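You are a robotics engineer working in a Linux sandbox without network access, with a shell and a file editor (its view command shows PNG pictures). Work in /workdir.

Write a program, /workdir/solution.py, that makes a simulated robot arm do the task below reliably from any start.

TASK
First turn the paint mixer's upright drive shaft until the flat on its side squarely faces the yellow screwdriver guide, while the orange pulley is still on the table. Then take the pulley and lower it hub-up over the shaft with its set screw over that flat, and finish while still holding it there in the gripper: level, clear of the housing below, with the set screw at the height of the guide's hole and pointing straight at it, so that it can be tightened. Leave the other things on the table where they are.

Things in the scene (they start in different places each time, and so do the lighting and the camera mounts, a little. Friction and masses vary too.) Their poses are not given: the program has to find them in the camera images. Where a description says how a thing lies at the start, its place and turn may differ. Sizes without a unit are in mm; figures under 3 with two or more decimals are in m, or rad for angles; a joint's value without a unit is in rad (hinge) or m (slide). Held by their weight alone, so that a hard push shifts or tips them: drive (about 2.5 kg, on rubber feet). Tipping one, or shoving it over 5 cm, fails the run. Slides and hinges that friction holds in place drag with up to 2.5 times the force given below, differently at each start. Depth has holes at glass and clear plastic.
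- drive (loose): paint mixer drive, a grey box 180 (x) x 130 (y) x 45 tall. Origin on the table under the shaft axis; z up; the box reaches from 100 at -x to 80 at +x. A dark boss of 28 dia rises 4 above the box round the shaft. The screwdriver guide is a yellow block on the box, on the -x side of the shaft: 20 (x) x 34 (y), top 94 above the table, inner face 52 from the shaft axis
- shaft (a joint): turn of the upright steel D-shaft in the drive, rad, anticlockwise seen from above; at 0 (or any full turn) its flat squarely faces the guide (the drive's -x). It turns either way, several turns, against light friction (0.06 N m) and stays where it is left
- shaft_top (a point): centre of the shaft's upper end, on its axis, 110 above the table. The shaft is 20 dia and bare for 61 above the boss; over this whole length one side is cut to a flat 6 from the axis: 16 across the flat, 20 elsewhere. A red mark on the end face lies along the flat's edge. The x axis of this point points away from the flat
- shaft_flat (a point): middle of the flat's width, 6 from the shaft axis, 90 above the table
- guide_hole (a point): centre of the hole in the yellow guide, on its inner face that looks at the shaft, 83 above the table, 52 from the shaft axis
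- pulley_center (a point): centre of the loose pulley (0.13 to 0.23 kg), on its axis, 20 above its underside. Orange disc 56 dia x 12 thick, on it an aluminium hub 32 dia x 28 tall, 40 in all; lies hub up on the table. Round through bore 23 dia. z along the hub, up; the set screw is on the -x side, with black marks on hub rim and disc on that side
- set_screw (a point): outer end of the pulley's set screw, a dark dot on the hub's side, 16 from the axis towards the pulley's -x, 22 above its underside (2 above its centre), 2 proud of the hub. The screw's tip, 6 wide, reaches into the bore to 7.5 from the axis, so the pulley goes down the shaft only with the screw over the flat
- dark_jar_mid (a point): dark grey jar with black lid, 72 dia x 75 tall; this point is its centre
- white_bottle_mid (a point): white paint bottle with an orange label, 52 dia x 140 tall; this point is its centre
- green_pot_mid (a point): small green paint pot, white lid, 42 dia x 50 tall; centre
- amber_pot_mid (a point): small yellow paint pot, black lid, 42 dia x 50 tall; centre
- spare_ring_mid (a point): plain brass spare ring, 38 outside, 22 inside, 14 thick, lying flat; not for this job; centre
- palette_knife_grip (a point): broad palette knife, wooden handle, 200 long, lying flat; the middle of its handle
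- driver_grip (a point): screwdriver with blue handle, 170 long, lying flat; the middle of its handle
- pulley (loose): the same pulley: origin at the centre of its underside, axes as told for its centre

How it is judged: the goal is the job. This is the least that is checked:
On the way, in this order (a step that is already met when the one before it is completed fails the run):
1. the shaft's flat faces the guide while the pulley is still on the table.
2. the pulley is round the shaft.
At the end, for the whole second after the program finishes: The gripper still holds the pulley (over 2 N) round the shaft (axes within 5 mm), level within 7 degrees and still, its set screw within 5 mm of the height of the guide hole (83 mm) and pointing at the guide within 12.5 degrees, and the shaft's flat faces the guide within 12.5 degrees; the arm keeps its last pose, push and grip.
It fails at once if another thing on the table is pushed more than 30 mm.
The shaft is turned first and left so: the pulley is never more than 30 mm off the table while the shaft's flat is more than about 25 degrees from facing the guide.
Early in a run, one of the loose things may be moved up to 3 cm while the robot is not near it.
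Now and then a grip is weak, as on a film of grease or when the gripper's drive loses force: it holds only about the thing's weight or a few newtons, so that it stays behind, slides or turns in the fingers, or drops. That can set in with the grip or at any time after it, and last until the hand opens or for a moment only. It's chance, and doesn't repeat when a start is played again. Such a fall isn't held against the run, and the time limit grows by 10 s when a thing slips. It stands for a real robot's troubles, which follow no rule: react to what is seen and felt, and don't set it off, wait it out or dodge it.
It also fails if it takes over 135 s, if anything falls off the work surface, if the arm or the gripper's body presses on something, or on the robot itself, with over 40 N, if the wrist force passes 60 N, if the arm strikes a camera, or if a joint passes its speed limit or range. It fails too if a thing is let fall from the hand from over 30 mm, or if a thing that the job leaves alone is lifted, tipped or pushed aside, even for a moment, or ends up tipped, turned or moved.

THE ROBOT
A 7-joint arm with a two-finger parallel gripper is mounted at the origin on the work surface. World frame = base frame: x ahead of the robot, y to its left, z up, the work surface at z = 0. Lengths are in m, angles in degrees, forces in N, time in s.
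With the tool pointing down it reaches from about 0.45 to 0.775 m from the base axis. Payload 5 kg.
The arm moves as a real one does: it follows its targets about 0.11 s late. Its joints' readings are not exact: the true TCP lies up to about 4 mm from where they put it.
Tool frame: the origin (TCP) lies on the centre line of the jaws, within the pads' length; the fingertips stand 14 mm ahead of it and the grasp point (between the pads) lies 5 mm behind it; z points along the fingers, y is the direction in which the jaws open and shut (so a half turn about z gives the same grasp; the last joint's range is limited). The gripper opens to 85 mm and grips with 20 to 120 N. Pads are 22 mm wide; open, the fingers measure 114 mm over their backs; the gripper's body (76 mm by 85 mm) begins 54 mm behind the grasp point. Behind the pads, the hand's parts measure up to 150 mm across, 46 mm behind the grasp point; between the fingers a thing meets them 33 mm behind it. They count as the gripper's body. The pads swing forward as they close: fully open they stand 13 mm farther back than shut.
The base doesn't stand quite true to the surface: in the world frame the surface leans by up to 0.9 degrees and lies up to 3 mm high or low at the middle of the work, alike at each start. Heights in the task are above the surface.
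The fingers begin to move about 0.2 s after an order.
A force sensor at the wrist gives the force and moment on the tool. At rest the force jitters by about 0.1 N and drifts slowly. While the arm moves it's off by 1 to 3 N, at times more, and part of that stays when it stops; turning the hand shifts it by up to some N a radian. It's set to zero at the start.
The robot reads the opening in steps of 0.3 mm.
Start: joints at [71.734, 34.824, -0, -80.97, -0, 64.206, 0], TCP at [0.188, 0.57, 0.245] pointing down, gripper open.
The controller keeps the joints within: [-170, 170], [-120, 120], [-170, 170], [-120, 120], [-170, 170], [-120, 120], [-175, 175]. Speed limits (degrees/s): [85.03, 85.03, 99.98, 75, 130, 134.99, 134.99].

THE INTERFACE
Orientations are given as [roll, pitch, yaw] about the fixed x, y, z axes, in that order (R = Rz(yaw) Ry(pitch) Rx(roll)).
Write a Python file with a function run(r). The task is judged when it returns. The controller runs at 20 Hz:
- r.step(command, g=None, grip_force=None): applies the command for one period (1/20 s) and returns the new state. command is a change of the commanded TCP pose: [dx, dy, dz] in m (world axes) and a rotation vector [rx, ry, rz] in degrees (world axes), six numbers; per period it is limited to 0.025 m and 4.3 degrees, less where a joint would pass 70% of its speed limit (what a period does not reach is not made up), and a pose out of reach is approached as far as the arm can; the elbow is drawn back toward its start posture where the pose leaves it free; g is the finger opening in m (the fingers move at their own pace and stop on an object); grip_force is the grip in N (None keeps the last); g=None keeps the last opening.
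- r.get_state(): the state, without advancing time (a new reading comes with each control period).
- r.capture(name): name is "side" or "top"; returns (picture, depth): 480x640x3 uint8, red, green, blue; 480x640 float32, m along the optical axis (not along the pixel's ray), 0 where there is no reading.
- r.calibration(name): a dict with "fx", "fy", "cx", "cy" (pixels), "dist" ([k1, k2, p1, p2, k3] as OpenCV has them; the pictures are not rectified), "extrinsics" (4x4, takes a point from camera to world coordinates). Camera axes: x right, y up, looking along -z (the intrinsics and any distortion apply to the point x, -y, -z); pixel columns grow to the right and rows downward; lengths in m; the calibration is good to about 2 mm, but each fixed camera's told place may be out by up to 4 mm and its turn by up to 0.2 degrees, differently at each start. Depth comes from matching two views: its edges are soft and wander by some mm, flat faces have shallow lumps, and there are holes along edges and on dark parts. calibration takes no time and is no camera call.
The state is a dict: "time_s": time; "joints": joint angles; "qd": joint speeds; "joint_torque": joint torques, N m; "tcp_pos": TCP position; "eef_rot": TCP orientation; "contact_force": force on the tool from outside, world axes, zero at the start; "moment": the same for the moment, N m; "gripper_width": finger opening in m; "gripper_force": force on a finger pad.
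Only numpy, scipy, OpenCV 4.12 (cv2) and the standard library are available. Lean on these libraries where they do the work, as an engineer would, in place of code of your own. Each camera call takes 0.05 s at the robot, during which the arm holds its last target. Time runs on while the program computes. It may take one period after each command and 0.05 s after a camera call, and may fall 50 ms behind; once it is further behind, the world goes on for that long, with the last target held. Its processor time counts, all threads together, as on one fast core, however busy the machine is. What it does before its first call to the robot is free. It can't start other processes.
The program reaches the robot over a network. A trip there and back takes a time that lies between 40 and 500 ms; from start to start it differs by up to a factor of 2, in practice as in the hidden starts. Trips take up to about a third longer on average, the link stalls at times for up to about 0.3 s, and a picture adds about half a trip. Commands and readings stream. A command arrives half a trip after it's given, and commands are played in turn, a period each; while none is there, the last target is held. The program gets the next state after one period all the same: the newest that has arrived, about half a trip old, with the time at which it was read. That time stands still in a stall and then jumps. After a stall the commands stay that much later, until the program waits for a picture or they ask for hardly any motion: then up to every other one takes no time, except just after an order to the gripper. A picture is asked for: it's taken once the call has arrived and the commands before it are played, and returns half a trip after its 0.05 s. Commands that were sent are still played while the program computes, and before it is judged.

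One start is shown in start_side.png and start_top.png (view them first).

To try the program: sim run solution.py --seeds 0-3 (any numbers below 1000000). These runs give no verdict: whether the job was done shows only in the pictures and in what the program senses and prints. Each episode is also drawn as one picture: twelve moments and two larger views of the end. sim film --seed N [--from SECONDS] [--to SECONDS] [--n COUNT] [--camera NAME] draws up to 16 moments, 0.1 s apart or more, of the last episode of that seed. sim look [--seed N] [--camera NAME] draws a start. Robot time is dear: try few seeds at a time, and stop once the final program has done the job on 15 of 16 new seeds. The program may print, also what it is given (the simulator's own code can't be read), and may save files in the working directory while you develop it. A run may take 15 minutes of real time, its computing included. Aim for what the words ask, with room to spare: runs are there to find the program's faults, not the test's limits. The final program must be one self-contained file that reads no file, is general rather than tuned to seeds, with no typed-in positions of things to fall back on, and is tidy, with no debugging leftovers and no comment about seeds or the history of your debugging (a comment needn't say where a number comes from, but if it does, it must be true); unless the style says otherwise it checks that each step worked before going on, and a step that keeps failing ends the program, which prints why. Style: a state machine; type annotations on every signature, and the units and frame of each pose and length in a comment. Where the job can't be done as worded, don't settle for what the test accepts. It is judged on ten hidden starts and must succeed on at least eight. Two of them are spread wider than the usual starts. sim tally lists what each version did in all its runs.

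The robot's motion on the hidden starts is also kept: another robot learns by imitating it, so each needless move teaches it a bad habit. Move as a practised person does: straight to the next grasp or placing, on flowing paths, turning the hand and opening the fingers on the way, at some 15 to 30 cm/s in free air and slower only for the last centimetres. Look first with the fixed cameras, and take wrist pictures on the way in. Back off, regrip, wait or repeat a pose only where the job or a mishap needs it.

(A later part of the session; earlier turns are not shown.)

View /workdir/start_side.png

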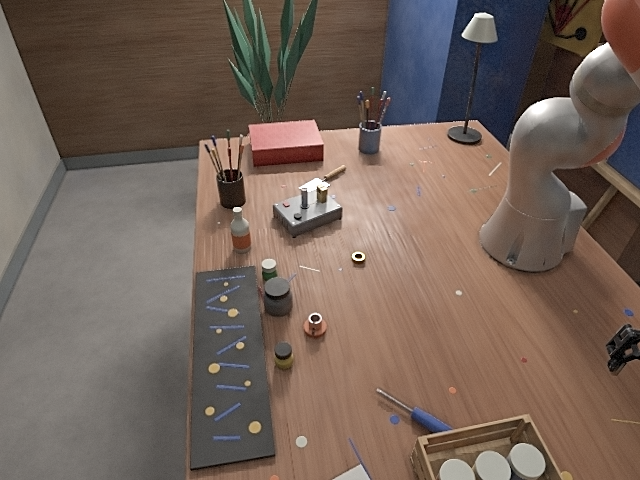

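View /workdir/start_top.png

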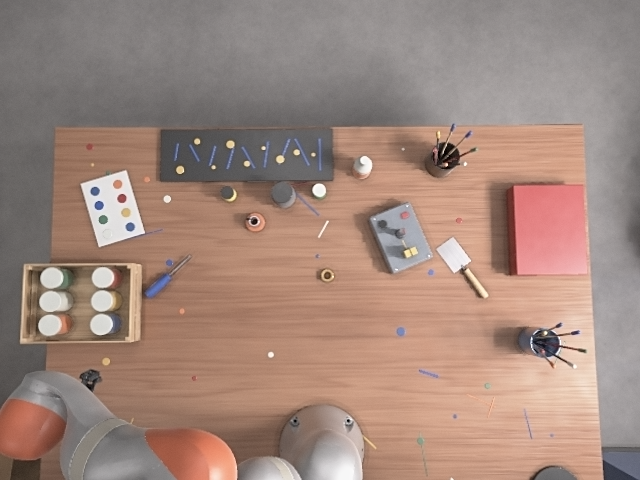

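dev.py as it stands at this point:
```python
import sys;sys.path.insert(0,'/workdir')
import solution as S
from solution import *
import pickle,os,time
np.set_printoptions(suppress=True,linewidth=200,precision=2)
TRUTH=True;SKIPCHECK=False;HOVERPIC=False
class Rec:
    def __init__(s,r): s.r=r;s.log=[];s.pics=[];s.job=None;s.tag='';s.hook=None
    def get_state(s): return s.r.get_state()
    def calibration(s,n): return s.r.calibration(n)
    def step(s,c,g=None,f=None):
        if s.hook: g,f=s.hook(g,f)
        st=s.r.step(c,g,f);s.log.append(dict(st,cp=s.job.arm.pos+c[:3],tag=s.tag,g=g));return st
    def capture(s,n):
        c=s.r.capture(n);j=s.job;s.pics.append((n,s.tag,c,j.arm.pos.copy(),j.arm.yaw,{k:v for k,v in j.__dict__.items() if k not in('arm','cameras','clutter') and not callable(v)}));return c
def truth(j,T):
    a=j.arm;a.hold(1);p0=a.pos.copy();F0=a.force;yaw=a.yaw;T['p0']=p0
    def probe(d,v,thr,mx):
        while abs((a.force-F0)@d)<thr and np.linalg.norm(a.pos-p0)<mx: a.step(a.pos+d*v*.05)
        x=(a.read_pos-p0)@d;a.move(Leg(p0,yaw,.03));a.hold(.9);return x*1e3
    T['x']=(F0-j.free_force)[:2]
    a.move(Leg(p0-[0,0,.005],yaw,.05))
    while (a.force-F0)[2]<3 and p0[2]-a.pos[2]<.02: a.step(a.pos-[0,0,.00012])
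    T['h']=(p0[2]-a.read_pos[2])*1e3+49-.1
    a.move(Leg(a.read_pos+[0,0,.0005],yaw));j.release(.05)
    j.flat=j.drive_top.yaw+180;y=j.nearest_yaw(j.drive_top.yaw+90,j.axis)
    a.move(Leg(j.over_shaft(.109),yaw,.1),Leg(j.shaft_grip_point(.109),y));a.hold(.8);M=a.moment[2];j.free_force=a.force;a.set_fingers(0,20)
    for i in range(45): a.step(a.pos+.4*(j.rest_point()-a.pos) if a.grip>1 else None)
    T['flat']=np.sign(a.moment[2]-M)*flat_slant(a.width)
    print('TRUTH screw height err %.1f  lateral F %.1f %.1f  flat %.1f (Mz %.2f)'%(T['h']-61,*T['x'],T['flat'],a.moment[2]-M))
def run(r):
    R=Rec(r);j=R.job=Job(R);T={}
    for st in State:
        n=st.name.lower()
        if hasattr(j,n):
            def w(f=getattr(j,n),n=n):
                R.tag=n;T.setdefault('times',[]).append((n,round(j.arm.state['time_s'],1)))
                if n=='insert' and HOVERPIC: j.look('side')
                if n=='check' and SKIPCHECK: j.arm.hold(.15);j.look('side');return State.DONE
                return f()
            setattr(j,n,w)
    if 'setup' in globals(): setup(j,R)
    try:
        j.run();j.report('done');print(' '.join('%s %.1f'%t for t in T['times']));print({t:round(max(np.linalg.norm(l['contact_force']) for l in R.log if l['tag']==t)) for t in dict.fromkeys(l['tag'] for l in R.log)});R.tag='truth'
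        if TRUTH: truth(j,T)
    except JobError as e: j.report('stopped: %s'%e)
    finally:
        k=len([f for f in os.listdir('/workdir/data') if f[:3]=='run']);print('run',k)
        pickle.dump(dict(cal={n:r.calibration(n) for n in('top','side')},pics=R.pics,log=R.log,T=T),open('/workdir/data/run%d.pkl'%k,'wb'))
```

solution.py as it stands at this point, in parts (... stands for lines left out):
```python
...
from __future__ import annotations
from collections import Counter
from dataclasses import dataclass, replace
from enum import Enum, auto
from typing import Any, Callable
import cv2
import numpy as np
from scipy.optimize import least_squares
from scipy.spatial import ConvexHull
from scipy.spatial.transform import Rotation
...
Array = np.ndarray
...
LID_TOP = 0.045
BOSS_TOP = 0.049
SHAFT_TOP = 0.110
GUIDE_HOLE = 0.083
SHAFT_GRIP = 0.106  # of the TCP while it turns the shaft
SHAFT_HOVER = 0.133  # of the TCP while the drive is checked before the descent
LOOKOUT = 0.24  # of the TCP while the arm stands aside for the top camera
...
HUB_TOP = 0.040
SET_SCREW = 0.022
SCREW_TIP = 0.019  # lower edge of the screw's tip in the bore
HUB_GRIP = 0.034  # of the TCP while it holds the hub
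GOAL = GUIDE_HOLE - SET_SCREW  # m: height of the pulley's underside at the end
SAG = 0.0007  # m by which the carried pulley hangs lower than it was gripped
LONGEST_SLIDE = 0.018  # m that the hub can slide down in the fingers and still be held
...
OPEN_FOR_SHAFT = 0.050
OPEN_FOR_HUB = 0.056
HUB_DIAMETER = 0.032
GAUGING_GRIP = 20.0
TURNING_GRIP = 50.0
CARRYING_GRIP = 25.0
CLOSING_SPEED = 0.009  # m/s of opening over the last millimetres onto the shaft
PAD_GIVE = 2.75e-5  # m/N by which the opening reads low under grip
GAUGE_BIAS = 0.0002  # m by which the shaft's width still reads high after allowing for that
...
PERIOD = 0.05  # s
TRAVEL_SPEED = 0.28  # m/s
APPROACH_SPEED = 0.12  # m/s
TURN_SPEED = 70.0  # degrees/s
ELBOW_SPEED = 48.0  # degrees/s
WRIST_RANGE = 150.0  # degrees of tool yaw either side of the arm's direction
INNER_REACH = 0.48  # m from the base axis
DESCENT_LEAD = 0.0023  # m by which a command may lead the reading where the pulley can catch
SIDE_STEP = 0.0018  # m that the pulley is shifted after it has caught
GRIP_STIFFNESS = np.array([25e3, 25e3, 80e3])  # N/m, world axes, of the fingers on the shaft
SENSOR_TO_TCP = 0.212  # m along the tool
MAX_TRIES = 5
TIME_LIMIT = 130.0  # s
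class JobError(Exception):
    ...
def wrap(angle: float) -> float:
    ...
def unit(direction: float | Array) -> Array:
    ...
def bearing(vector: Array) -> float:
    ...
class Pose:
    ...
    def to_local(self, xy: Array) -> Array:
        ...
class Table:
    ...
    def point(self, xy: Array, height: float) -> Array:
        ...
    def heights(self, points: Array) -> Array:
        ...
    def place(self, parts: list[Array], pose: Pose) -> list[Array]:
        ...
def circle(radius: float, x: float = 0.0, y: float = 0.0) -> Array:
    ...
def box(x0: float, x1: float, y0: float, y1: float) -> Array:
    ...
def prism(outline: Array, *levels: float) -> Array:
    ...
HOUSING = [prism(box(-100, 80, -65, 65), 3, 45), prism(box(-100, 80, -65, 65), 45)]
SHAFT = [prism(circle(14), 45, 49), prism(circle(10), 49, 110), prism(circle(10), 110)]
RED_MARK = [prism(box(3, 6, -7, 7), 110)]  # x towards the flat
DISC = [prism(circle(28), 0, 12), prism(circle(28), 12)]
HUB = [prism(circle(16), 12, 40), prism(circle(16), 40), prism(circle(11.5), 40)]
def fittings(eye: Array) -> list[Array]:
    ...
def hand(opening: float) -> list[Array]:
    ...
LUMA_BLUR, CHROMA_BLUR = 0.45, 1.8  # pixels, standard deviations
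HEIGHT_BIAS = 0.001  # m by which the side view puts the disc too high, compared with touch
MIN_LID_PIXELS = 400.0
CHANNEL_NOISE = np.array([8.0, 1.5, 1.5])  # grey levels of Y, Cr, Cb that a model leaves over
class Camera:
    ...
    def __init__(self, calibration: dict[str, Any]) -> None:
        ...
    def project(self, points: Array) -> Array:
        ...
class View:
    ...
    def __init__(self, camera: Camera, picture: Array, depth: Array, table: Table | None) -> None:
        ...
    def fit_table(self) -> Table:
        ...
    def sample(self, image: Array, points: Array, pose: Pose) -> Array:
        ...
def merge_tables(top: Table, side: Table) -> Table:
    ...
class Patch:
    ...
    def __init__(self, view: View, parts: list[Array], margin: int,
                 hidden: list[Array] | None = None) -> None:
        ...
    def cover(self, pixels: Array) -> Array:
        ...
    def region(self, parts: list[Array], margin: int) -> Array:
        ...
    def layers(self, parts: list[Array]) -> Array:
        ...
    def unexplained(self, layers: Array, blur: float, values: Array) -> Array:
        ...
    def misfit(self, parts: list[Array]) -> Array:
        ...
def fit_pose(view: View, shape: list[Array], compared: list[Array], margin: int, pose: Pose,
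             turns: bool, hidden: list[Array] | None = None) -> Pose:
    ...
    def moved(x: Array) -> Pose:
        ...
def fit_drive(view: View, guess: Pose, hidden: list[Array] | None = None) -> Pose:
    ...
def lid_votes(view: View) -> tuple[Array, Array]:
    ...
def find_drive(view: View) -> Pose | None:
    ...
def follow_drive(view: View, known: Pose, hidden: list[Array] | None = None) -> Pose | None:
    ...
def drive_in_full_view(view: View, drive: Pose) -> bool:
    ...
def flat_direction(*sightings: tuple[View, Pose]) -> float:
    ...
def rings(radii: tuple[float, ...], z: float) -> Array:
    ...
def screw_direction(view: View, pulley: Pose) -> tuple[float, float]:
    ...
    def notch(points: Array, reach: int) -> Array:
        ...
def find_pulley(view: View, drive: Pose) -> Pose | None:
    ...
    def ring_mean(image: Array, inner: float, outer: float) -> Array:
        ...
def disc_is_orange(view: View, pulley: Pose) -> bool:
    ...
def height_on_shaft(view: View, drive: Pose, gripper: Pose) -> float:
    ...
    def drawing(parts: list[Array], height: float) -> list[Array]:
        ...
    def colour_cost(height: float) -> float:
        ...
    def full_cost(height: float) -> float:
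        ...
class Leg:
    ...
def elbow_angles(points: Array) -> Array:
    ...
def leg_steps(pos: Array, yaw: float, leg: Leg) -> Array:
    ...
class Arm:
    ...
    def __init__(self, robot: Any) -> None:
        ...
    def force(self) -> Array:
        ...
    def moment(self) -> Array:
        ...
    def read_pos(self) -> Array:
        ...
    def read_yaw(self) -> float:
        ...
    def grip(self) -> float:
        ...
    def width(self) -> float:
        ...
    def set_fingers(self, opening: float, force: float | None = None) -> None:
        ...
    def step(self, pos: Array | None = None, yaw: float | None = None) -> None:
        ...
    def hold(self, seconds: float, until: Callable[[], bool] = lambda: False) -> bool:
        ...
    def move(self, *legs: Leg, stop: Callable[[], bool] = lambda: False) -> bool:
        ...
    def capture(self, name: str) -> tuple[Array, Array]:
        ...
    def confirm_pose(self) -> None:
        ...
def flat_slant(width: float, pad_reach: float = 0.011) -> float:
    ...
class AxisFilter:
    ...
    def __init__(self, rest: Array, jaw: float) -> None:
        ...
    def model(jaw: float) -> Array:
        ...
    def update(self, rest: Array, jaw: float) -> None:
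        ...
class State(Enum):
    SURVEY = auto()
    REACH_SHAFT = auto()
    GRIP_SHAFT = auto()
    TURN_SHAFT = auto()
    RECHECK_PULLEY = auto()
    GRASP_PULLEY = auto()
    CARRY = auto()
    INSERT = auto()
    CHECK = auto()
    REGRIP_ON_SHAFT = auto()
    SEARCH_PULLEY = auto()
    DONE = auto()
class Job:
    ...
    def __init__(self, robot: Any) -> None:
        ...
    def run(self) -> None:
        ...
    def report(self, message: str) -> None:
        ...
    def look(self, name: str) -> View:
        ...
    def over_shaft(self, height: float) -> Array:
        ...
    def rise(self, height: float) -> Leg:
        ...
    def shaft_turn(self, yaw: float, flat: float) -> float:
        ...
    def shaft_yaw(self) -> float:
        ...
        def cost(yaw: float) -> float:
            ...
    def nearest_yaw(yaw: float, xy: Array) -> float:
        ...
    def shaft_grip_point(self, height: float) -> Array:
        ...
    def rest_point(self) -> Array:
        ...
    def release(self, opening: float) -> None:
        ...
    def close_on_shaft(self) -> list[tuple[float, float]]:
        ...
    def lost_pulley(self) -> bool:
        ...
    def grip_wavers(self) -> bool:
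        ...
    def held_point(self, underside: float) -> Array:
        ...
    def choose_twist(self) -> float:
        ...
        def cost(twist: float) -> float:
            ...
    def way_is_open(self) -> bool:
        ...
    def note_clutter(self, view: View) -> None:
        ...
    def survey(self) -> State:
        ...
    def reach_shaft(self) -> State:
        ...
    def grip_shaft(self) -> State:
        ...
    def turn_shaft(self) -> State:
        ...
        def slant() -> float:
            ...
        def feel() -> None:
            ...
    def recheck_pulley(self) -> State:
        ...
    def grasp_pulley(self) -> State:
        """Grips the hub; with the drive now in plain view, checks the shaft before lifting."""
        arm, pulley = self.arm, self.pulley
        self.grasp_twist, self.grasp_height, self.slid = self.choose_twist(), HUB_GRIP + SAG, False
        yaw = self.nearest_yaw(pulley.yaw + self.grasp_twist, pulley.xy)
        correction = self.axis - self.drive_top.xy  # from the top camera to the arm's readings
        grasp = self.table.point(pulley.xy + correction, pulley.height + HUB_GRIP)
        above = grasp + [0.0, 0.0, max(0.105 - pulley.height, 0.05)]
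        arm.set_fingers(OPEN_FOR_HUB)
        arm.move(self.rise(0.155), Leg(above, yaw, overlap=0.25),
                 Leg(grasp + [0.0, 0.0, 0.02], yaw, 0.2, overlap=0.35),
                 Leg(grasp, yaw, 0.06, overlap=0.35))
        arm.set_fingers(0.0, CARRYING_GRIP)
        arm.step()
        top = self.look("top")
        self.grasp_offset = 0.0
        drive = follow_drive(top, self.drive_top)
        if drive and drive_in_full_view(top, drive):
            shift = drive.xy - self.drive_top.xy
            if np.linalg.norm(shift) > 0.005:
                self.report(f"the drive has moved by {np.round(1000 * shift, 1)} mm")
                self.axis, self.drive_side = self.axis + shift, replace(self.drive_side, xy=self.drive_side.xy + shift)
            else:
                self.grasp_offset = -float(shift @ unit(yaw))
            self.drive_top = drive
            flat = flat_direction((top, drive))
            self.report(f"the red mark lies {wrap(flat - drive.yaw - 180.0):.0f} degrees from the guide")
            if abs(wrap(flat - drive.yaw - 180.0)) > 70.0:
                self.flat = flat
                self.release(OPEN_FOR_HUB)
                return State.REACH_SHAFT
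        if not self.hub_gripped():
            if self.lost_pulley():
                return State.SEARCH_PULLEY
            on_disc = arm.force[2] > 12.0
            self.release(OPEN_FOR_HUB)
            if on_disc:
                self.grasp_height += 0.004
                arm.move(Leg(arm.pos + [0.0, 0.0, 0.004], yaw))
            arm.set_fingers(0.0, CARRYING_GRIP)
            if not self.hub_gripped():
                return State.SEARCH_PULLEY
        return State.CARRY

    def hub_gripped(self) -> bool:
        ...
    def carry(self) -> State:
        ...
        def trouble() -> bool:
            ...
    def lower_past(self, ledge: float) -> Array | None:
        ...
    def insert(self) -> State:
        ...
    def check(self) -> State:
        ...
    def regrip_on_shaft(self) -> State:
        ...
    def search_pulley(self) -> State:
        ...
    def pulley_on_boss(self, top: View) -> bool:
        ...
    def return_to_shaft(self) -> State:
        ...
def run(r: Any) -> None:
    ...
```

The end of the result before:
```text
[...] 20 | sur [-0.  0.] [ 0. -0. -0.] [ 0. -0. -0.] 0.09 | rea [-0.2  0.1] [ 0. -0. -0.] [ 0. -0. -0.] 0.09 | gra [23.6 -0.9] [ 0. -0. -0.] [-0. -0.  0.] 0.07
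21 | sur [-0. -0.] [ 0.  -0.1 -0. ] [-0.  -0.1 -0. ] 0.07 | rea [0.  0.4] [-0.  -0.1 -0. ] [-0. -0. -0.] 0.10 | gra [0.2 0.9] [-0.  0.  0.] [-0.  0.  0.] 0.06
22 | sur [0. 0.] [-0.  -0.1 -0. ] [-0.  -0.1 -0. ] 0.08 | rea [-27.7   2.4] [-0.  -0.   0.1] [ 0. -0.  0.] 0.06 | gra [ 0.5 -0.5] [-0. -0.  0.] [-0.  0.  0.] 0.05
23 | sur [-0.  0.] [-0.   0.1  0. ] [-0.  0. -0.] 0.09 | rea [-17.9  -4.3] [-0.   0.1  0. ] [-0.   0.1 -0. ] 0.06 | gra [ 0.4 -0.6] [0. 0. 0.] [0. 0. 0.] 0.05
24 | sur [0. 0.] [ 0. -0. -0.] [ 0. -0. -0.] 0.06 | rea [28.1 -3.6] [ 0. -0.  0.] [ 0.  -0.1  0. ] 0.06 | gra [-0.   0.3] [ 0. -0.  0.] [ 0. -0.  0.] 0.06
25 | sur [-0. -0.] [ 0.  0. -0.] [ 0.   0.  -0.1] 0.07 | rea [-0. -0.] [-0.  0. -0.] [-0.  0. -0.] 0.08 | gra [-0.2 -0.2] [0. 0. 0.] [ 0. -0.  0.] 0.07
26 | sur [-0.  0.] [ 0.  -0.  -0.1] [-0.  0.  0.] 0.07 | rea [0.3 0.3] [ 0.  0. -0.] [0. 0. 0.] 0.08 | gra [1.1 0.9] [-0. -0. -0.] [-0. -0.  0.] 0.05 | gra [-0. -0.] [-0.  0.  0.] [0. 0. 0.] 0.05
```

```bash
cd /workdir; sed -i 's/if np.linalg.norm(shift) > 0.005:/if np.linalg.norm(shift) > 0.008:/' solution.py; awk 'length>110{print FILENAME": "FNR": "length}' solution.py; wc -l solution.py; sed -n '/^class State/,$p' solution.py
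```

```bash
cd /workdir; python3 - <<'E'
s=open('dev.py').read()
s=s.replace("    print('TRUTH screw","""    Mz=a.moment[2]-M;j.release(.05);xy=.52*unit(bearing(a.pos)*(1-50/abs(bearing(a.pos))));a.move(j.rise(.18),Leg(j.table.point(xy,.24),bearing(xy),overlap=.2));top=j.look('top');dr=follow_drive(top,j.drive_top)
    sd,c=screw_direction(top,replace(dr,height=.049));print('TRUTH screw dir %.0f (contrast %.1f)'%(wrap(sd-dr.yaw-180),c),'twist',j.grasp_twist);M=a.moment[2]-Mz
    print('TRUTH screw""").replace("[0,0,.00012]","[0,0,.00007]").replace("[0,0,.005],yaw,.05))","[0,0,.008],yaw,.05))")
open('dev.py','w').write(s)
E
sim run dev.py --seeds 32-35 | grep -v -e printed -e drawn
```

```text
solution.py: 814: 111
solution.py: 819: 112
solution.py: 980: 119
1176 solution.py
class State(Enum):
    SURVEY = auto()
    REACH_SHAFT = auto()
    GRIP_SHAFT = auto()
    TURN_SHAFT = auto()
    RECHECK_PULLEY = auto()
    GRASP_PULLEY = auto()
    CARRY = auto()
    INSERT = auto()
    CHECK = auto()
    REGRIP_ON_SHAFT = auto()
    SEARCH_PULLEY = auto()
    DONE = auto()


class Job:
    """The state machine. Each state's method does its step and returns the next state."""

    table: Table  # from both cameras
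    drive_top: Pose  # the drive as the top camera sees it
    drive_side: Pose  # the drive as the side camera sees it
    pulley: Pose  # as the top camera sees it
    clutter: Array  # m: world x, y and height of points on standing things, from the top camera
    axis: Array  # m, world xy as the arm reads it: the shaft's axis
    flat: float  # direction the flat is believed to face
    jaw: float  # direction of the pad on the flat's side when the shaft was gripped
    slant_sign: float  # +1 if the flat then faced anticlockwise of that pad, else -1
    gauged_width: float  # m, of the shaft in that grip
    free_force: Array  # N, world: the sensor's reading just before the present contact
    free_moment: Array  # N m, world: the same for the moment
    grasp_twist: float  # degrees: tool yaw minus pulley yaw
    grasp_offset: float  # m from the TCP to the pulley's axis, along the tool's x
    grasp_height: float  # m from the pulley's underside up to the TCP
    slid: bool  # whether the grip has wavered, so that the pulley may hang lower than that

    def __init__(self, robot: Any) -> None:
        self.arm = Arm(robot)
        self.cameras = {name: Camera(robot.calibration(name)) for name in ("top", "side")}
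        self.tables: dict[str, Table] = {}
        self.blind_turns = [50.0, -100.0, 150.0]  # degrees, tried in turn if the pads miss the flat

    def run(self) -> None:
        """Steps through the states until the job is done."""
        state, tries = State.SURVEY, Counter()
        while state is not State.DONE:
            tries[state] += 1
            if tries[state] > MAX_TRIES:
                raise JobError(f"{state.name} was tried {MAX_TRIES} times without getting the job done")
            state = getattr(self, state.name.lower())()

    # Helpers.

    def report(self, message: str) -> None:
        """Prints a line with the time."""
        print(f"{self.arm.state['time_s']:5.1f} s  {message}")

    def look(self, name: str) -> View:
        """Takes a picture; the first one from a camera also fixes its table plane."""
        view = View(self.cameras[name], *self.arm.capture(name), self.tables.get(name))
        self.tables[name] = view.table
        return view

    def over_shaft(self, height: float) -> Array:
        """The world point on the shaft's axis at a height."""
        return self.table.point(self.axis, height)

    def rise(self, height: float) -> Leg:
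        """A leg straight up to at least a height."""
        pos = self.table.point(self.arm.pos, max(height, self.table.heights(self.arm.pos)))
        return Leg(pos, self.arm.yaw, 0.2)

    def shaft_turn(self, yaw: float, flat: float) -> float:
        """The turn from a tool yaw that takes a flat to the guide: the short way if the wrist allows."""
        turns = wrap(self.drive_top.yaw + 180.0 - flat) + np.array([-360.0, 0.0, 360.0])
        beyond = np.maximum(np.abs(yaw + turns - bearing(self.axis)) - WRIST_RANGE, 0.0)
        return float(turns[np.argmin(np.abs(turns) + 10.0 * beyond)])

    def shaft_yaw(self) -> float:
        """The tool yaw that lays a pad on the flat with the least turning and room for the turn."""
        middle, next_yaw = bearing(self.axis), self.nearest_yaw(self.pulley.yaw, self.pulley.xy)

        def cost(yaw: float) -> float:
            end = yaw + self.shaft_turn(yaw, self.flat)
            beyond = max(abs(yaw - middle), abs(end - middle) + 10.0, WRIST_RANGE) - WRIST_RANGE
            return abs(yaw - self.arm.yaw) + abs(end - yaw) + 0.5 * abs(next_yaw - end) + 100.0 * beyond

        return float(min(wrap(self.flat) + 90.0 + 180.0 * np.arange(-3, 3), key=cost))

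    @staticmethod
    def nearest_yaw(yaw: float, xy: Array) -> float:
        """The turn of a yaw that winds the wrist least when the TCP is over xy."""
        return bearing(xy) + wrap(yaw - bearing(xy))

    def shaft_grip_point(self, height: float) -> Array:
        """Where the TCP is midway between the flat and the round side, world."""
        return self.table.point(self.axis - 0.002 * unit(self.flat), height)

    def rest_point(self) -> Array:
        """Where the TCP, gripping the shaft, would only press down lightly; world."""
        return self.arm.read_pos + (self.arm.force - self.free_force - [0.0, 0.0, 3.0]) / GRIP_STIFFNESS

    def release(self, opening: float) -> None:
        """Opens the fingers to a width in m and waits until they report it."""
        self.arm.set_fingers(opening)
        self.arm.step()
        if not self.arm.hold(2.5, lambda: self.arm.width > opening - 0.008 and self.arm.grip < 1.0):
            raise JobError("the fingers do not open")

    def close_on_shaft(self) -> list[tuple[float, float]]:
        """Closes by feel, yielding to the pad that touches first so that the drive is not shoved.

        Returns readings of the shaft's width (m) and torque on the hand (N m) at rest, or none.
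        """
        arm, opening, calm, squeezing = self.arm, 0.029, [], 0.0
        arm.set_fingers(opening, GAUGING_GRIP)
        self.free_force, self.free_moment = arm.force, arm.moment
        while len(calm) < 4:
            wide, firm = arm.width > 0.034, arm.grip > 0.85 * GAUGING_GRIP
            if squeezing > (4.5 if firm else 1.5):
                return []
            if wide:
                self.free_force, self.free_moment = arm.force, arm.moment
            push = np.linalg.norm((arm.force - self.free_force)[:2])
            calm = [*calm, (arm.width, arm.moment[2] - self.free_moment[2])] if firm and push < 3.0 else []
            touching = not wide and (arm.grip > 1.0 or push > 2.0)
            arm.step(arm.pos + 0.4 * (self.rest_point() - arm.pos) if touching else None)
            if opening > 0.0:
                opening = opening - CLOSING_SPEED * PERIOD if opening > 0.016 else 0.0
                arm.set_fingers(opening)
            else:
                squeezing += PERIOD
        return calm

    def lost_pulley(self) -> bool:
        """Whether the fingers are no longer on the hub."""
        return abs(self.arm.width - HUB_DIAMETER) > 0.004

    def grip_wavers(self) -> bool:
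        """Whether the force on the hub has left its usual range, as it does when the hub slips."""
        return not 0.85 < self.arm.grip / CARRYING_GRIP < 1.15

    def held_point(self, underside: float) -> Array:
        """The world TCP position that holds the pulley on the shaft's axis at a height."""
        along_tool = unit(self.drive_top.yaw + self.grasp_twist)
        return self.table.point(self.axis - self.grasp_offset * along_tool, underside + self.grasp_height)

    def choose_twist(self) -> float:
        """The grasp on the hub that leaves the screw free and clears the neighbours and wrist stops."""
        pulley = self.pulley
        near = self.clutter[np.linalg.norm(self.clutter[:, :2] - pulley.xy, axis=1) < 0.11]
        above_tcp = near[:, 2] - pulley.height - HUB_GRIP
        hulls = [ConvexHull(part).equations for part in hand(OPEN_FOR_HUB)]

        def cost(twist: float) -> float:
            points = np.c_[Pose(pulley.xy, pulley.yaw + twist).to_local(near[:, :2]), above_tcp]
            gap = min((points @ h[:, :3].T + h[:, 3]).max(axis=1).min(initial=0.012) for h in hulls)
            at_grasp = self.nearest_yaw(pulley.yaw + twist, pulley.xy)
            at_shaft = self.nearest_yaw(self.drive_top.yaw + twist, self.axis)
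            winding = max(abs(at_grasp - bearing(pulley.xy)), abs(at_shaft - bearing(self.axis)))
            turning = abs(at_grasp - self.arm.yaw) + abs(at_shaft - at_grasp)
            off_square = abs(wrap(2.0 * twist)) / 2.0
            return 8.0 * off_square + turning - 1e5 * gap + 1e3 * max(winding - WRIST_RANGE, 0.0)

        return min((half + d for half in (0.0, 180.0) for d in range(-35, 36, 5)), key=cost)

    def way_is_open(self) -> bool:
        """Whether nothing but the drive stands near the line from the pulley to the shaft."""
        way = self.drive_top.xy - self.pulley.xy
        along, across = Pose(self.pulley.xy, bearing(way)).to_local(self.clutter[:, :2]).T
        off_drive = np.linalg.norm(self.clutter[:, :2] - self.drive_top.xy, axis=1) > 0.16
        return not (off_drive & (along > 0.0) & (along < np.linalg.norm(way)) & (np.abs(across) < 0.055)).any()

    def note_clutter(self, view: View) -> None:
        """Keeps the points of the standing things in a top view, other than the pulley."""
        heights = cv2.medianBlur(np.nan_to_num(view.heights).astype(np.float32), 3)
        standing = view.workspace & (heights > 0.02) & (heights < 0.2) & (np.abs(view.heights - heights) < 0.01)
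        points = np.c_[view.points[standing][:, :2], heights[standing]]
        self.clutter = points[np.linalg.norm(points[:, :2] - self.pulley.xy, axis=1) > 0.034]

    # States.

    def survey(self) -> State:
        """Finds the drive, the flat and the pulley before moving."""
        self.tables.clear()
        top, side = self.look("top"), self.look("side")
        self.table = top.table = self.tables["top"] = merge_tables(top.table, side.table)
        drive = find_drive(top)
        pulley = drive and find_pulley(top, drive)
        if not pulley:
            self.report("the pulley is not in sight" if drive else "the drive is not in sight")
            return State.SURVEY
        self.drive_top, self.pulley = drive, pulley
        self.drive_side = follow_drive(side, drive) or drive
        self.axis = (self.drive_top.xy + self.drive_side.xy) / 2.0
        self.flat = flat_direction((top, self.drive_top), (side, self.drive_side))
        self.report(f"drive at {np.round(self.axis, 3)}, pulley at {np.round(pulley.xy, 3)}, "
                    f"flat {wrap(self.flat - drive.yaw - 180.0):.0f} degrees from the guide")
        return State.REACH_SHAFT

    def reach_shaft(self) -> State:
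        """Goes over the shaft and checks that the drive is still where it was seen."""
        arm = self.arm
        arm.set_fingers(OPEN_FOR_SHAFT)
        legs = [Leg(self.shaft_grip_point(SHAFT_HOVER), self.shaft_yaw(), overlap=0.3)]
        if self.table.heights(arm.pos) < SHAFT_HOVER:
            legs.insert(0, self.rise(SHAFT_HOVER + 0.03))
        arm.move(*legs)
        arm.hold(0.1)
        side = self.look("side")
        gripper = Pose(self.drive_side.xy, arm.yaw, SHAFT_HOVER)
        seen = follow_drive(side, self.drive_side, side.table.place(hand(OPEN_FOR_SHAFT), gripper))
        if seen is None:
            self.report("the drive is not in sight from the side")
            return State.REACH_SHAFT
        shift, turn = seen.xy - self.drive_side.xy, wrap(seen.yaw - self.drive_side.yaw)
        if np.linalg.norm(shift) > 0.0025:
            self.report(f"the drive has moved by {np.round(1000 * shift, 1)} mm")
            turn = turn if abs(turn) > 3.0 else 0.0
            self.drive_top = Pose(self.drive_top.xy + shift, self.drive_top.yaw + turn)
            self.drive_side, self.axis, self.flat = seen, self.axis + shift, self.flat + turn
        arm.confirm_pose()
        return State.GRIP_SHAFT

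    def grip_shaft(self) -> State:
        """Closes on the shaft, yields until it is not pushed, and gauges the flat's slant."""
        arm, yaw = self.arm, self.shaft_yaw()
        target = self.shaft_grip_point(SHAFT_GRIP)
        legs = [Leg(target, yaw, APPROACH_SPEED, overlap=0.15)]
        if np.linalg.norm((target - arm.pos)[:2]) > 0.004:
            legs.insert(0, Leg(np.r_[target[:2], arm.pos[2]], yaw, APPROACH_SPEED))
        arm.move(*legs)
        calm = self.close_on_shaft()
        if not calm or not 0.014 < arm.width < 0.022:
            self.report(f"no firm grip on the shaft ({1000 * arm.width:.1f} mm, {arm.grip:.0f} N)")
            missed = not 0.014 < arm.width < 0.022
            self.release(OPEN_FOR_SHAFT)
            return State.REACH_SHAFT if missed else State.GRIP_SHAFT

        self.gauged_width, torque = np.mean(calm, axis=0)
        self.jaw, self.slant_sign = self.flat, np.copysign(1.0, torque)
        slant = flat_slant(self.gauged_width)
        self.report(f"the flat slants {self.slant_sign * slant:.0f} degrees to the pad ({torque:.2f} N m)")
        if slant < 25.0:
            return State.TURN_SHAFT
        # The width hardly changes at so large a slant: grip again, nearer to square.
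        if slant < 40.0 or not self.blind_turns:
            self.flat += self.slant_sign * slant
        else:
            if len(self.blind_turns) == 3:
                self.blind_turns = [self.slant_sign * turn for turn in self.blind_turns]
            self.flat += self.blind_turns.pop(0)
        self.release(OPEN_FOR_SHAFT)
        return State.GRIP_SHAFT

    def turn_shaft(self) -> State:
        """Turns the flat to the guide, following the axis by feel, and lets go."""
        arm, start = self.arm, self.arm.yaw
        tracker = AxisFilter(self.rest_point()[:2], self.jaw)
        first_slant = self.slant_sign * flat_slant(self.gauged_width)
        wanted = self.shaft_turn(start, self.jaw + first_slant) + first_slant
        stops = bearing(self.axis) - start + np.array([-1.0, 1.0]) * (WRIST_RANGE + 12.0)
        trusted, slipping = 0.0, 0  # degrees turned with a good grip; readings since then

        def slant() -> float:
            return self.slant_sign * flat_slant(self.gauged_width, 0.011 - self.slant_sign * tracker.x[3])

        def feel() -> None:
            nonlocal trusted, slipping
            if arm.grip > 0.7 * GAUGING_GRIP and -0.0008 < arm.width - self.gauged_width < 0.0005:
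                trusted, slipping = arm.read_yaw - start, 0
                tracker.update(self.rest_point()[:2], self.jaw + trusted)
            else:
                slipping += 1

        arm.set_fingers(0.0, TURNING_GRIP)
        elapsed, left = 0.0, np.clip(wanted - slant(), *stops)
        while abs(left) > 0.05 and slipping < 4:
            # A slow start lets the filter find the axis before the hand swings far round it.
            rate = min(12.0 + 50.0 * elapsed ** 2, TURN_SPEED, np.sqrt(300.0 * abs(left)), abs(left) / PERIOD)
            turned = arm.yaw - start + np.copysign(rate * PERIOD, left)
            target = np.r_[tracker.model(self.jaw + turned) @ tracker.x,
                           arm.pos[2] + 0.3 * (self.rest_point()[2] - arm.pos[2])]
            arm.step(arm.pos + np.clip(target - arm.pos, -5e-4, 5e-4), start + turned)
            feel()
            elapsed, left = elapsed + PERIOD, np.clip(wanted - slant(), *stops) - turned
        arm.set_fingers(OPEN_FOR_SHAFT)
        for _ in range(round(2.0 / PERIOD)):
            arm.step()
            feel()
            if abs(arm.read_yaw - arm.yaw) < 1.0:
                break
        self.axis, turned = tracker.x[:2], arm.yaw - start
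        slipped = abs(turned - trusted) > 3.0
        if slipped or abs(wanted - slant() - turned) > 3.0:
            self.report("the shaft slipped in the fingers" if slipped else "the turn needs another grip")
            self.flat = self.jaw + slant() + (trusted + turned) / 2.0
            self.release(OPEN_FOR_SHAFT)
            return State.GRIP_SHAFT
        self.flat = self.jaw + slant() + turned
        self.report(f"turned the shaft by {turned:.0f} degrees")
        return State.RECHECK_PULLEY

    def recheck_pulley(self) -> State:
        """Looks at the pulley again, as it may have been moved, while the fingers open."""
        top = self.look("top")
        self.release(OPEN_FOR_SHAFT)
        pulley = find_pulley(top, self.drive_top)
        if pulley is None:
            return State.SEARCH_PULLEY
        if np.linalg.norm(pulley.xy - self.pulley.xy) > 0.0025:
            self.report(f"the pulley has moved by {np.round(1000 * (pulley.xy - self.pulley.xy), 1)} mm")
        self.pulley = pulley
        self.note_clutter(top)
        return State.GRASP_PULLEY

    def grasp_pulley(self) -> State:
        """Grips the hub; with the drive now in plain view, checks the shaft before lifting."""
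        arm, pulley = self.arm, self.pulley
        self.grasp_twist, self.grasp_height, self.slid = self.choose_twist(), HUB_GRIP + SAG, False
        yaw = self.nearest_yaw(pulley.yaw + self.grasp_twist, pulley.xy)
        correction = self.axis - self.drive_top.xy  # from the top camera to the arm's readings
        grasp = self.table.point(pulley.xy + correction, pulley.height + HUB_GRIP)
        above = grasp + [0.0, 0.0, max(0.105 - pulley.height, 0.05)]
        arm.set_fingers(OPEN_FOR_HUB)
        arm.move(self.rise(0.155), Leg(above, yaw, overlap=0.25),
                 Leg(grasp + [0.0, 0.0, 0.02], yaw, 0.2, overlap=0.35),
                 Leg(grasp, yaw, 0.06, overlap=0.35))
        arm.set_fingers(0.0, CARRYING_GRIP)
        arm.step()
        top = self.look("top")
        self.grasp_offset = 0.0
        drive = follow_drive(top, self.drive_top)
        if drive and drive_in_full_view(top, drive):
            shift = drive.xy - self.drive_top.xy
            if np.linalg.norm(shift) > 0.008:
                self.report(f"the drive has moved by {np.round(1000 * shift, 1)} mm")
                self.axis, self.drive_side = self.axis + shift, replace(self.drive_side, xy=self.drive_side.xy + shift)
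            else:
                self.grasp_offset = -float(shift @ unit(yaw))
            self.drive_top = drive
            flat = flat_direction((top, drive))
            self.report(f"the red mark lies {wrap(flat - drive.yaw - 180.0):.0f} degrees from the guide")
            if abs(wrap(flat - drive.yaw - 180.0)) > 70.0:
                self.flat = flat
                self.release(OPEN_FOR_HUB)
                return State.REACH_SHAFT
        if not self.hub_gripped():
            if self.lost_pulley():
                return State.SEARCH_PULLEY
            on_disc = arm.force[2] > 12.0
            self.release(OPEN_FOR_HUB)
            if on_disc:
                self.grasp_height += 0.004
                arm.move(Leg(arm.pos + [0.0, 0.0, 0.004], yaw))
            arm.set_fingers(0.0, CARRYING_GRIP)
            if not self.hub_gripped():
                return State.SEARCH_PULLEY
        return State.CARRY

    def hub_gripped(self) -> bool:
        """Waits for the closing fingers; tells whether they hold the hub firmly."""
        arm = self.arm
        firm = arm.hold(1.6, lambda: not self.grip_wavers()) and not self.lost_pulley()
        if not firm:
            self.report(f"no firm grip on the hub ({1000 * arm.width:.1f} mm, {arm.grip:.0f} N)")
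        return firm

    def carry(self) -> State:
        """Brings the pulley over the shaft with its screw towards the guide."""
        arm, wary = self.arm, self.slid

        def trouble() -> bool:
            self.slid |= self.grip_wavers()
            return self.lost_pulley() or self.slid != wary

        yaw = self.nearest_yaw(self.drive_top.yaw + self.grasp_twist, self.axis)
        hover = self.held_point(SHAFT_TOP + 0.025)
        lift = np.r_[arm.pos[:2], max(hover[2], arm.pos[2])]
        distance = np.linalg.norm(hover - lift)
        if distance > 0.25 and self.way_is_open():
            # Set off once 3 cm up, and finish the climb shortly before the shaft.
            climb = (lift[2] - arm.pos[2] + 0.01) * TRAVEL_SPEED / (distance - 0.07)
            overlap = 0.3 + max(lift[2] - arm.pos[2] - 0.03, 0.0) / max(climb, 0.05)
            legs = [Leg(lift, arm.yaw, max(climb, 0.05)), Leg(hover, yaw, overlap=overlap)]
        else:
            legs = [Leg(lift, arm.yaw, 0.2), Leg(hover, yaw, overlap=0.3)]
        if not wary:
            legs.append(Leg(self.held_point(SHAFT_TOP + 0.007), yaw, 0.06, overlap=0.25))
        arrived = arm.move(*legs, stop=trouble)
        arm.confirm_pose()
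        if self.lost_pulley():
            self.report("the pulley slipped out on the way")
            return State.SEARCH_PULLEY
        if not arrived:
            self.report("the grip wavers; the pulley may hang lower now")
            return State.CARRY
        return State.INSERT

    def lower_past(self, ledge: float) -> Array | None:
        """Lowers the underside past a height at which it can catch, slowly enough to stop in time.

        Returns None if the way was free, else the world direction (unit xy) of what it met.
        """
        arm, history = self.arm, [np.r_[self.free_force, self.free_moment]]
        for _ in range(round(15.0 / PERIOD)):
            load = arm.force - self.free_force
            history.append(np.r_[arm.force, arm.moment])
            if load[2] > 8.0:
                break
            top = self.held_point(ledge + 0.003 + LONGEST_SLIDE * self.slid)[2]
            if self.lost_pulley() or (arm.read_pos[2] < self.held_point(ledge - 0.0025)[2] and load[2] < 3.0):
                return None
            rubbing = np.linalg.norm(load[:2])
            if load[2] < 3.0:
                self.slid |= self.grip_wavers()
                if rubbing > 1.3 and not self.slid:
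                    self.axis = self.axis + 5e-5 * load[:2] / rubbing
            drop = np.clip(0.25 * (min(arm.read_pos[2], top) - DESCENT_LEAD - arm.pos[2]), -0.0025, 0.0)
            arm.step(np.r_[self.held_point(ledge)[:2], arm.pos[2] + drop])
        else:
            raise JobError("the arm does not follow the pulley's descent")
        clear = np.r_[arm.pos[:2], arm.read_pos[2] + 0.0012]
        for _ in range(4):
            arm.step(arm.pos + 0.5 * (clear - arm.pos))
            history.append(np.r_[arm.force, arm.moment])
        readings = np.array(history)
        loads = readings[:, 2] - self.free_force[2]
        fx, fy, fz, mx, my, _ = readings[loads > 6.0].mean(axis=0) - readings[loads < 1.0][-5:].mean(axis=0)
        lever = SENSOR_TO_TCP + self.grasp_height - (SHAFT_TOP - ledge)
        contact = np.array([-my - lever * fx, mx - lever * fy]) / fz
        self.report(f"the pulley met the shaft {np.round(1000 * contact)} mm from its axis")
        return contact / np.linalg.norm(contact)

    def insert(self) -> State:
        """Lowers the bore, then the screw's tip, past the shaft's end, stepping aside if they catch."""
        arm = self.arm
        arm.hold(0.1)
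        self.free_force, self.free_moment = arm.force, arm.moment
        for ledge in (SHAFT_TOP, SHAFT_TOP - SCREW_TIP):
            for _ in range(8):
                towards = self.lower_past(ledge)
                if towards is None:
                    break
                self.axis = self.axis + SIDE_STEP * towards
                arm.move(Leg(arm.pos + np.r_[SIDE_STEP * towards, 0.0], arm.yaw))
                arm.hold(1.5, lambda: arm.force[2] - self.free_force[2] < 1.5)
            else:
                raise JobError("the pulley does not go over the shaft")
            if self.lost_pulley():
                self.report("the pulley slipped out over the shaft")
                return State.SEARCH_PULLEY
        end = BOSS_TOP + LONGEST_SLIDE + 0.002 if self.slid else GOAL
        arm.move(Leg(self.held_point(end), arm.yaw, 0.04), stop=self.lost_pulley)
        return State.CHECK

    def check(self) -> State:
        """Checks the grip and, with the side camera, the set screw's height."""
        arm = self.arm
        arm.hold(0.15)
        side = self.look("side")
        if self.lost_pulley():
            self.report("the pulley slipped out on the shaft")
            return State.REGRIP_ON_SHAFT
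        tcp_height = float(self.table.heights(arm.pos))
        underside = height_on_shaft(side, self.drive_side, Pose(self.drive_side.xy, arm.yaw, tcp_height))
        self.report(f"the set screw is {1000 * (underside - GOAL):+.1f} mm from the hole's height, "
                    f"the grip {arm.grip:.0f} N")
        firm = not self.grip_wavers()
        if firm and abs(underside - GOAL) < 0.003:
            return State.DONE
        self.grasp_height = tcp_height - underside
        if firm and self.grasp_height < HUB_GRIP + 0.008:
            arm.move(Leg(self.held_point(GOAL), arm.yaw, 0.04))
            return State.CHECK
        if underside > BOSS_TOP + 0.004:
            arm.move(Leg(self.held_point(BOSS_TOP + 0.003), arm.yaw, 0.04))
        return State.REGRIP_ON_SHAFT

    def regrip_on_shaft(self) -> State:
        """Takes the pulley afresh from the boss and lifts it to the guide's hole."""
        arm = self.arm
        self.release(OPEN_FOR_HUB)
        self.grasp_height, self.slid = HUB_GRIP + SAG, False
        arm.move(Leg(self.held_point(BOSS_TOP), arm.yaw, 0.08))
        arm.set_fingers(0.0, CARRYING_GRIP)
        if not self.hub_gripped():
            return State.SEARCH_PULLEY if self.lost_pulley() else State.REGRIP_ON_SHAFT
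        arm.move(Leg(self.held_point(GOAL), arm.yaw, 0.04))
        return State.CHECK

    def search_pulley(self) -> State:
        """Stands aside, first one way and then the other, until the top camera sees the pulley."""
        arm = self.arm
        self.release(OPEN_FOR_HUB)
        here = bearing(arm.pos)
        for swing in np.copysign(1.0, here) * np.array([25.0, -45.0]):
            xy = 0.52 * unit(here + swing)
            yaw = bearing(xy) + np.clip(arm.yaw - bearing(arm.pos), -120.0, 120.0)
            arm.move(self.rise(0.19), Leg(self.table.point(xy, LOOKOUT), yaw, overlap=0.3))
            top = self.look("top")
            if self.pulley_on_boss(top):
                return self.return_to_shaft()
            pulley = find_pulley(top, self.drive_top)
            if pulley:
                self.pulley = pulley
                self.note_clutter(top)
                self.report(f"found the pulley at {np.round(pulley.xy, 3)}, {1000 * pulley.height:.0f} mm up")
                return State.GRASP_PULLEY
        raise JobError("the pulley is nowhere to be seen lying hub up")

    def pulley_on_boss(self, top: View) -> bool:
        """Whether a top view shows the pulley dropped over the shaft."""
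        pose = replace(self.drive_top, height=BOSS_TOP)
        heights = top.sample(np.nan_to_num(top.heights), rings((21, 23), 12), pose)
        return bool(np.median(heights) < 0.09) and disc_is_orange(top, pose)

    def return_to_shaft(self) -> State:
        """Goes back over the shaft to take the pulley from the boss."""
        self.report("the pulley lies round the shaft")
        self.grasp_twist, self.grasp_offset = 0.0, 0.0
        self.arm.move(Leg(self.over_shaft(SHAFT_HOVER), self.nearest_yaw(self.drive_top.yaw, self.axis)))
        return State.REGRIP_ON_SHAFT


def run(r: Any) -> None:
    """Does the job, or prints why it stopped."""
    job = Job(r)
    try:
        job.run()
    except JobError as error:
        job.report(f"stopped: {error}")
    else:
        job.report("done")
```

```text
seed 32: ran (48.68 s, 0.83 s of it while the program computed)
  peaks (forces smoothed over 0.04 s; joint_speed as a share of its limit): {'wrist_N': 22.4, 'joint_speed': 0.54}
      1.3 s  drive at [0.51 0.26], pulley at [ 0.62 -0.25], flat 150 degrees from the guide
      4.6 s  the drive has moved by [ -7.7 -28.2] mm
      8.5 s  the flat slants 12 degrees to the pad (0.08 N m)
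     12.3 s  turned the shaft by -165 degrees
     18.2 s  the red mark lies 30 degrees from the guide
     29.9 s  the set screw is +1.5 mm from the hole's height, the grip 25 N
     29.9 s  done
    survey 0.0 reach_shaft 1.3 grip_shaft 4.6 turn_shaft 8.5 recheck_pulley 12.3 grasp_pulley 13.2 carry 18.3 insert 22.2 check 28.8
    {'reach_shaft': 4, 'grip_shaft': 16, 'turn_shaft': 17, 'recheck_pulley': 1, 'grasp_pulley': 4, 'carry': 6, 'insert': 2, 'check': 2}
    TRUTH screw dir 1 (contrast 1.3) twist 0.0
    TRUTH screw height err 1.4  lateral F 0.3 -0.0  flat 1.2 (Mz 0.07)
    run 30
seed 33: ran (42.07 s, 0.81 s of it while the program computed)
  peaks (forces smoothed over 0.04 s; joint_speed as a share of its limit): {'wrist_N': 14.01, 'joint_speed': 0.57}
      0.8 s  drive at [0.5  0.11], pulley at [ 0.55 -0.17], flat 170 degrees from the guide
      4.3 s  the drive has moved by [ 7.2 12.9] mm
      7.5 s  the flat slants 12 degrees to the pad (0.07 N m)
     11.3 s  turned the shaft by -182 degrees
     16.4 s  the red mark lies 2 degrees from the guide
     25.5 s  the set screw is -1.0 mm from the hole's height, the grip 25 N
     25.5 s  done
    survey 0.0 reach_shaft 0.8 grip_shaft 4.3 turn_shaft 7.5 recheck_pulley 11.3 grasp_pulley 11.9 carry 16.6 insert 19.6 check 24.9
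    {'reach_shaft': 3, 'grip_shaft': 11, 'turn_shaft': 6, 'recheck_pulley': 1, 'grasp_pulley': 6, 'carry': 6, 'insert': 3, 'check': 3}
    TRUTH screw dir 11 (contrast 1.8) twist 0.0
    TRUTH screw height err 0.0  lateral F 0.0 -0.0  flat 1.3 (Mz 0.08)
    run 28
seed 34: ran (43.33 s, 0.76 s of it while the program computed)
  peaks (forces smoothed over 0.04 s; joint_speed as a share of its limit): {'wrist_N': 9.7, 'joint_speed': 0.53}
      1.0 s  drive at [0.63 0.32], pulley at [ 0.46 -0.19], flat -131 degrees from the guide
      4.3 s  the drive has moved by [-12.2  13.4] mm
      7.5 s  the flat slants 3 degrees to the pad (0.06 N m)
     10.5 s  turned the shaft by 127 degrees
     15.6 s  the red mark lies 6 degrees from the guide
     26.7 s  the set screw is +0.0 mm from the hole's height, the grip 25 N
     26.7 s  done
    survey 0.0 reach_shaft 1.0 grip_shaft 4.3 turn_shaft 7.5 recheck_pulley 10.5 grasp_pulley 11.2 carry 15.7 insert 19.9 check 26.0
    {'reach_shaft': 3, 'grip_shaft': 4, 'turn_shaft': 10, 'recheck_pulley': 0, 'grasp_pulley': 6, 'carry': 6, 'insert': 3, 'check': 2}
    TRUTH screw dir -7 (contrast 1.1) twist 0.0
    TRUTH screw height err -1.2  lateral F -0.0 0.1  flat -1.4 (Mz -0.05)
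    run 29
seed 35: ran (42.56 s, 0.78 s of it while the program computed)
  peaks (forces smoothed over 0.04 s; joint_speed as a share of its limit): {'wrist_N': 16.22, 'joint_speed': 0.48}
      0.9 s  drive at [0.51 0.13], pulley at [ 0.44 -0.19], flat 90 degrees from the guide
      7.6 s  the flat slants 3 degrees to the pad (0.07 N m)
     10.2 s  turned the shaft by -93 degrees
     10.8 s  the pulley has moved by [-18.1  19.4] mm
     14.0 s  the red mark lies 14 degrees from the guide
     25.6 s  the set screw is -0.5 mm from the hole's height, the grip 25 N
     25.6 s  done
    survey 0.0 reach_shaft 0.9 grip_shaft 4.4 turn_shaft 7.6 recheck_pulley 10.2 grasp_pulley 10.8 carry 14.1 insert 18.3 check 24.7
    {'reach_shaft': 5, 'grip_shaft': 15, 'turn_shaft': 6, 'recheck_pulley': 1, 'grasp_pulley': 9, 'carry': 9, 'insert': 2, 'check': 2}
    TRUTH screw dir -19 (contrast 0.9) twist 0.0
    TRUTH screw height err -0.0  lateral F -0.1 -0.1  flat 1.3 (Mz 0.07)
    run 27
4 run
```

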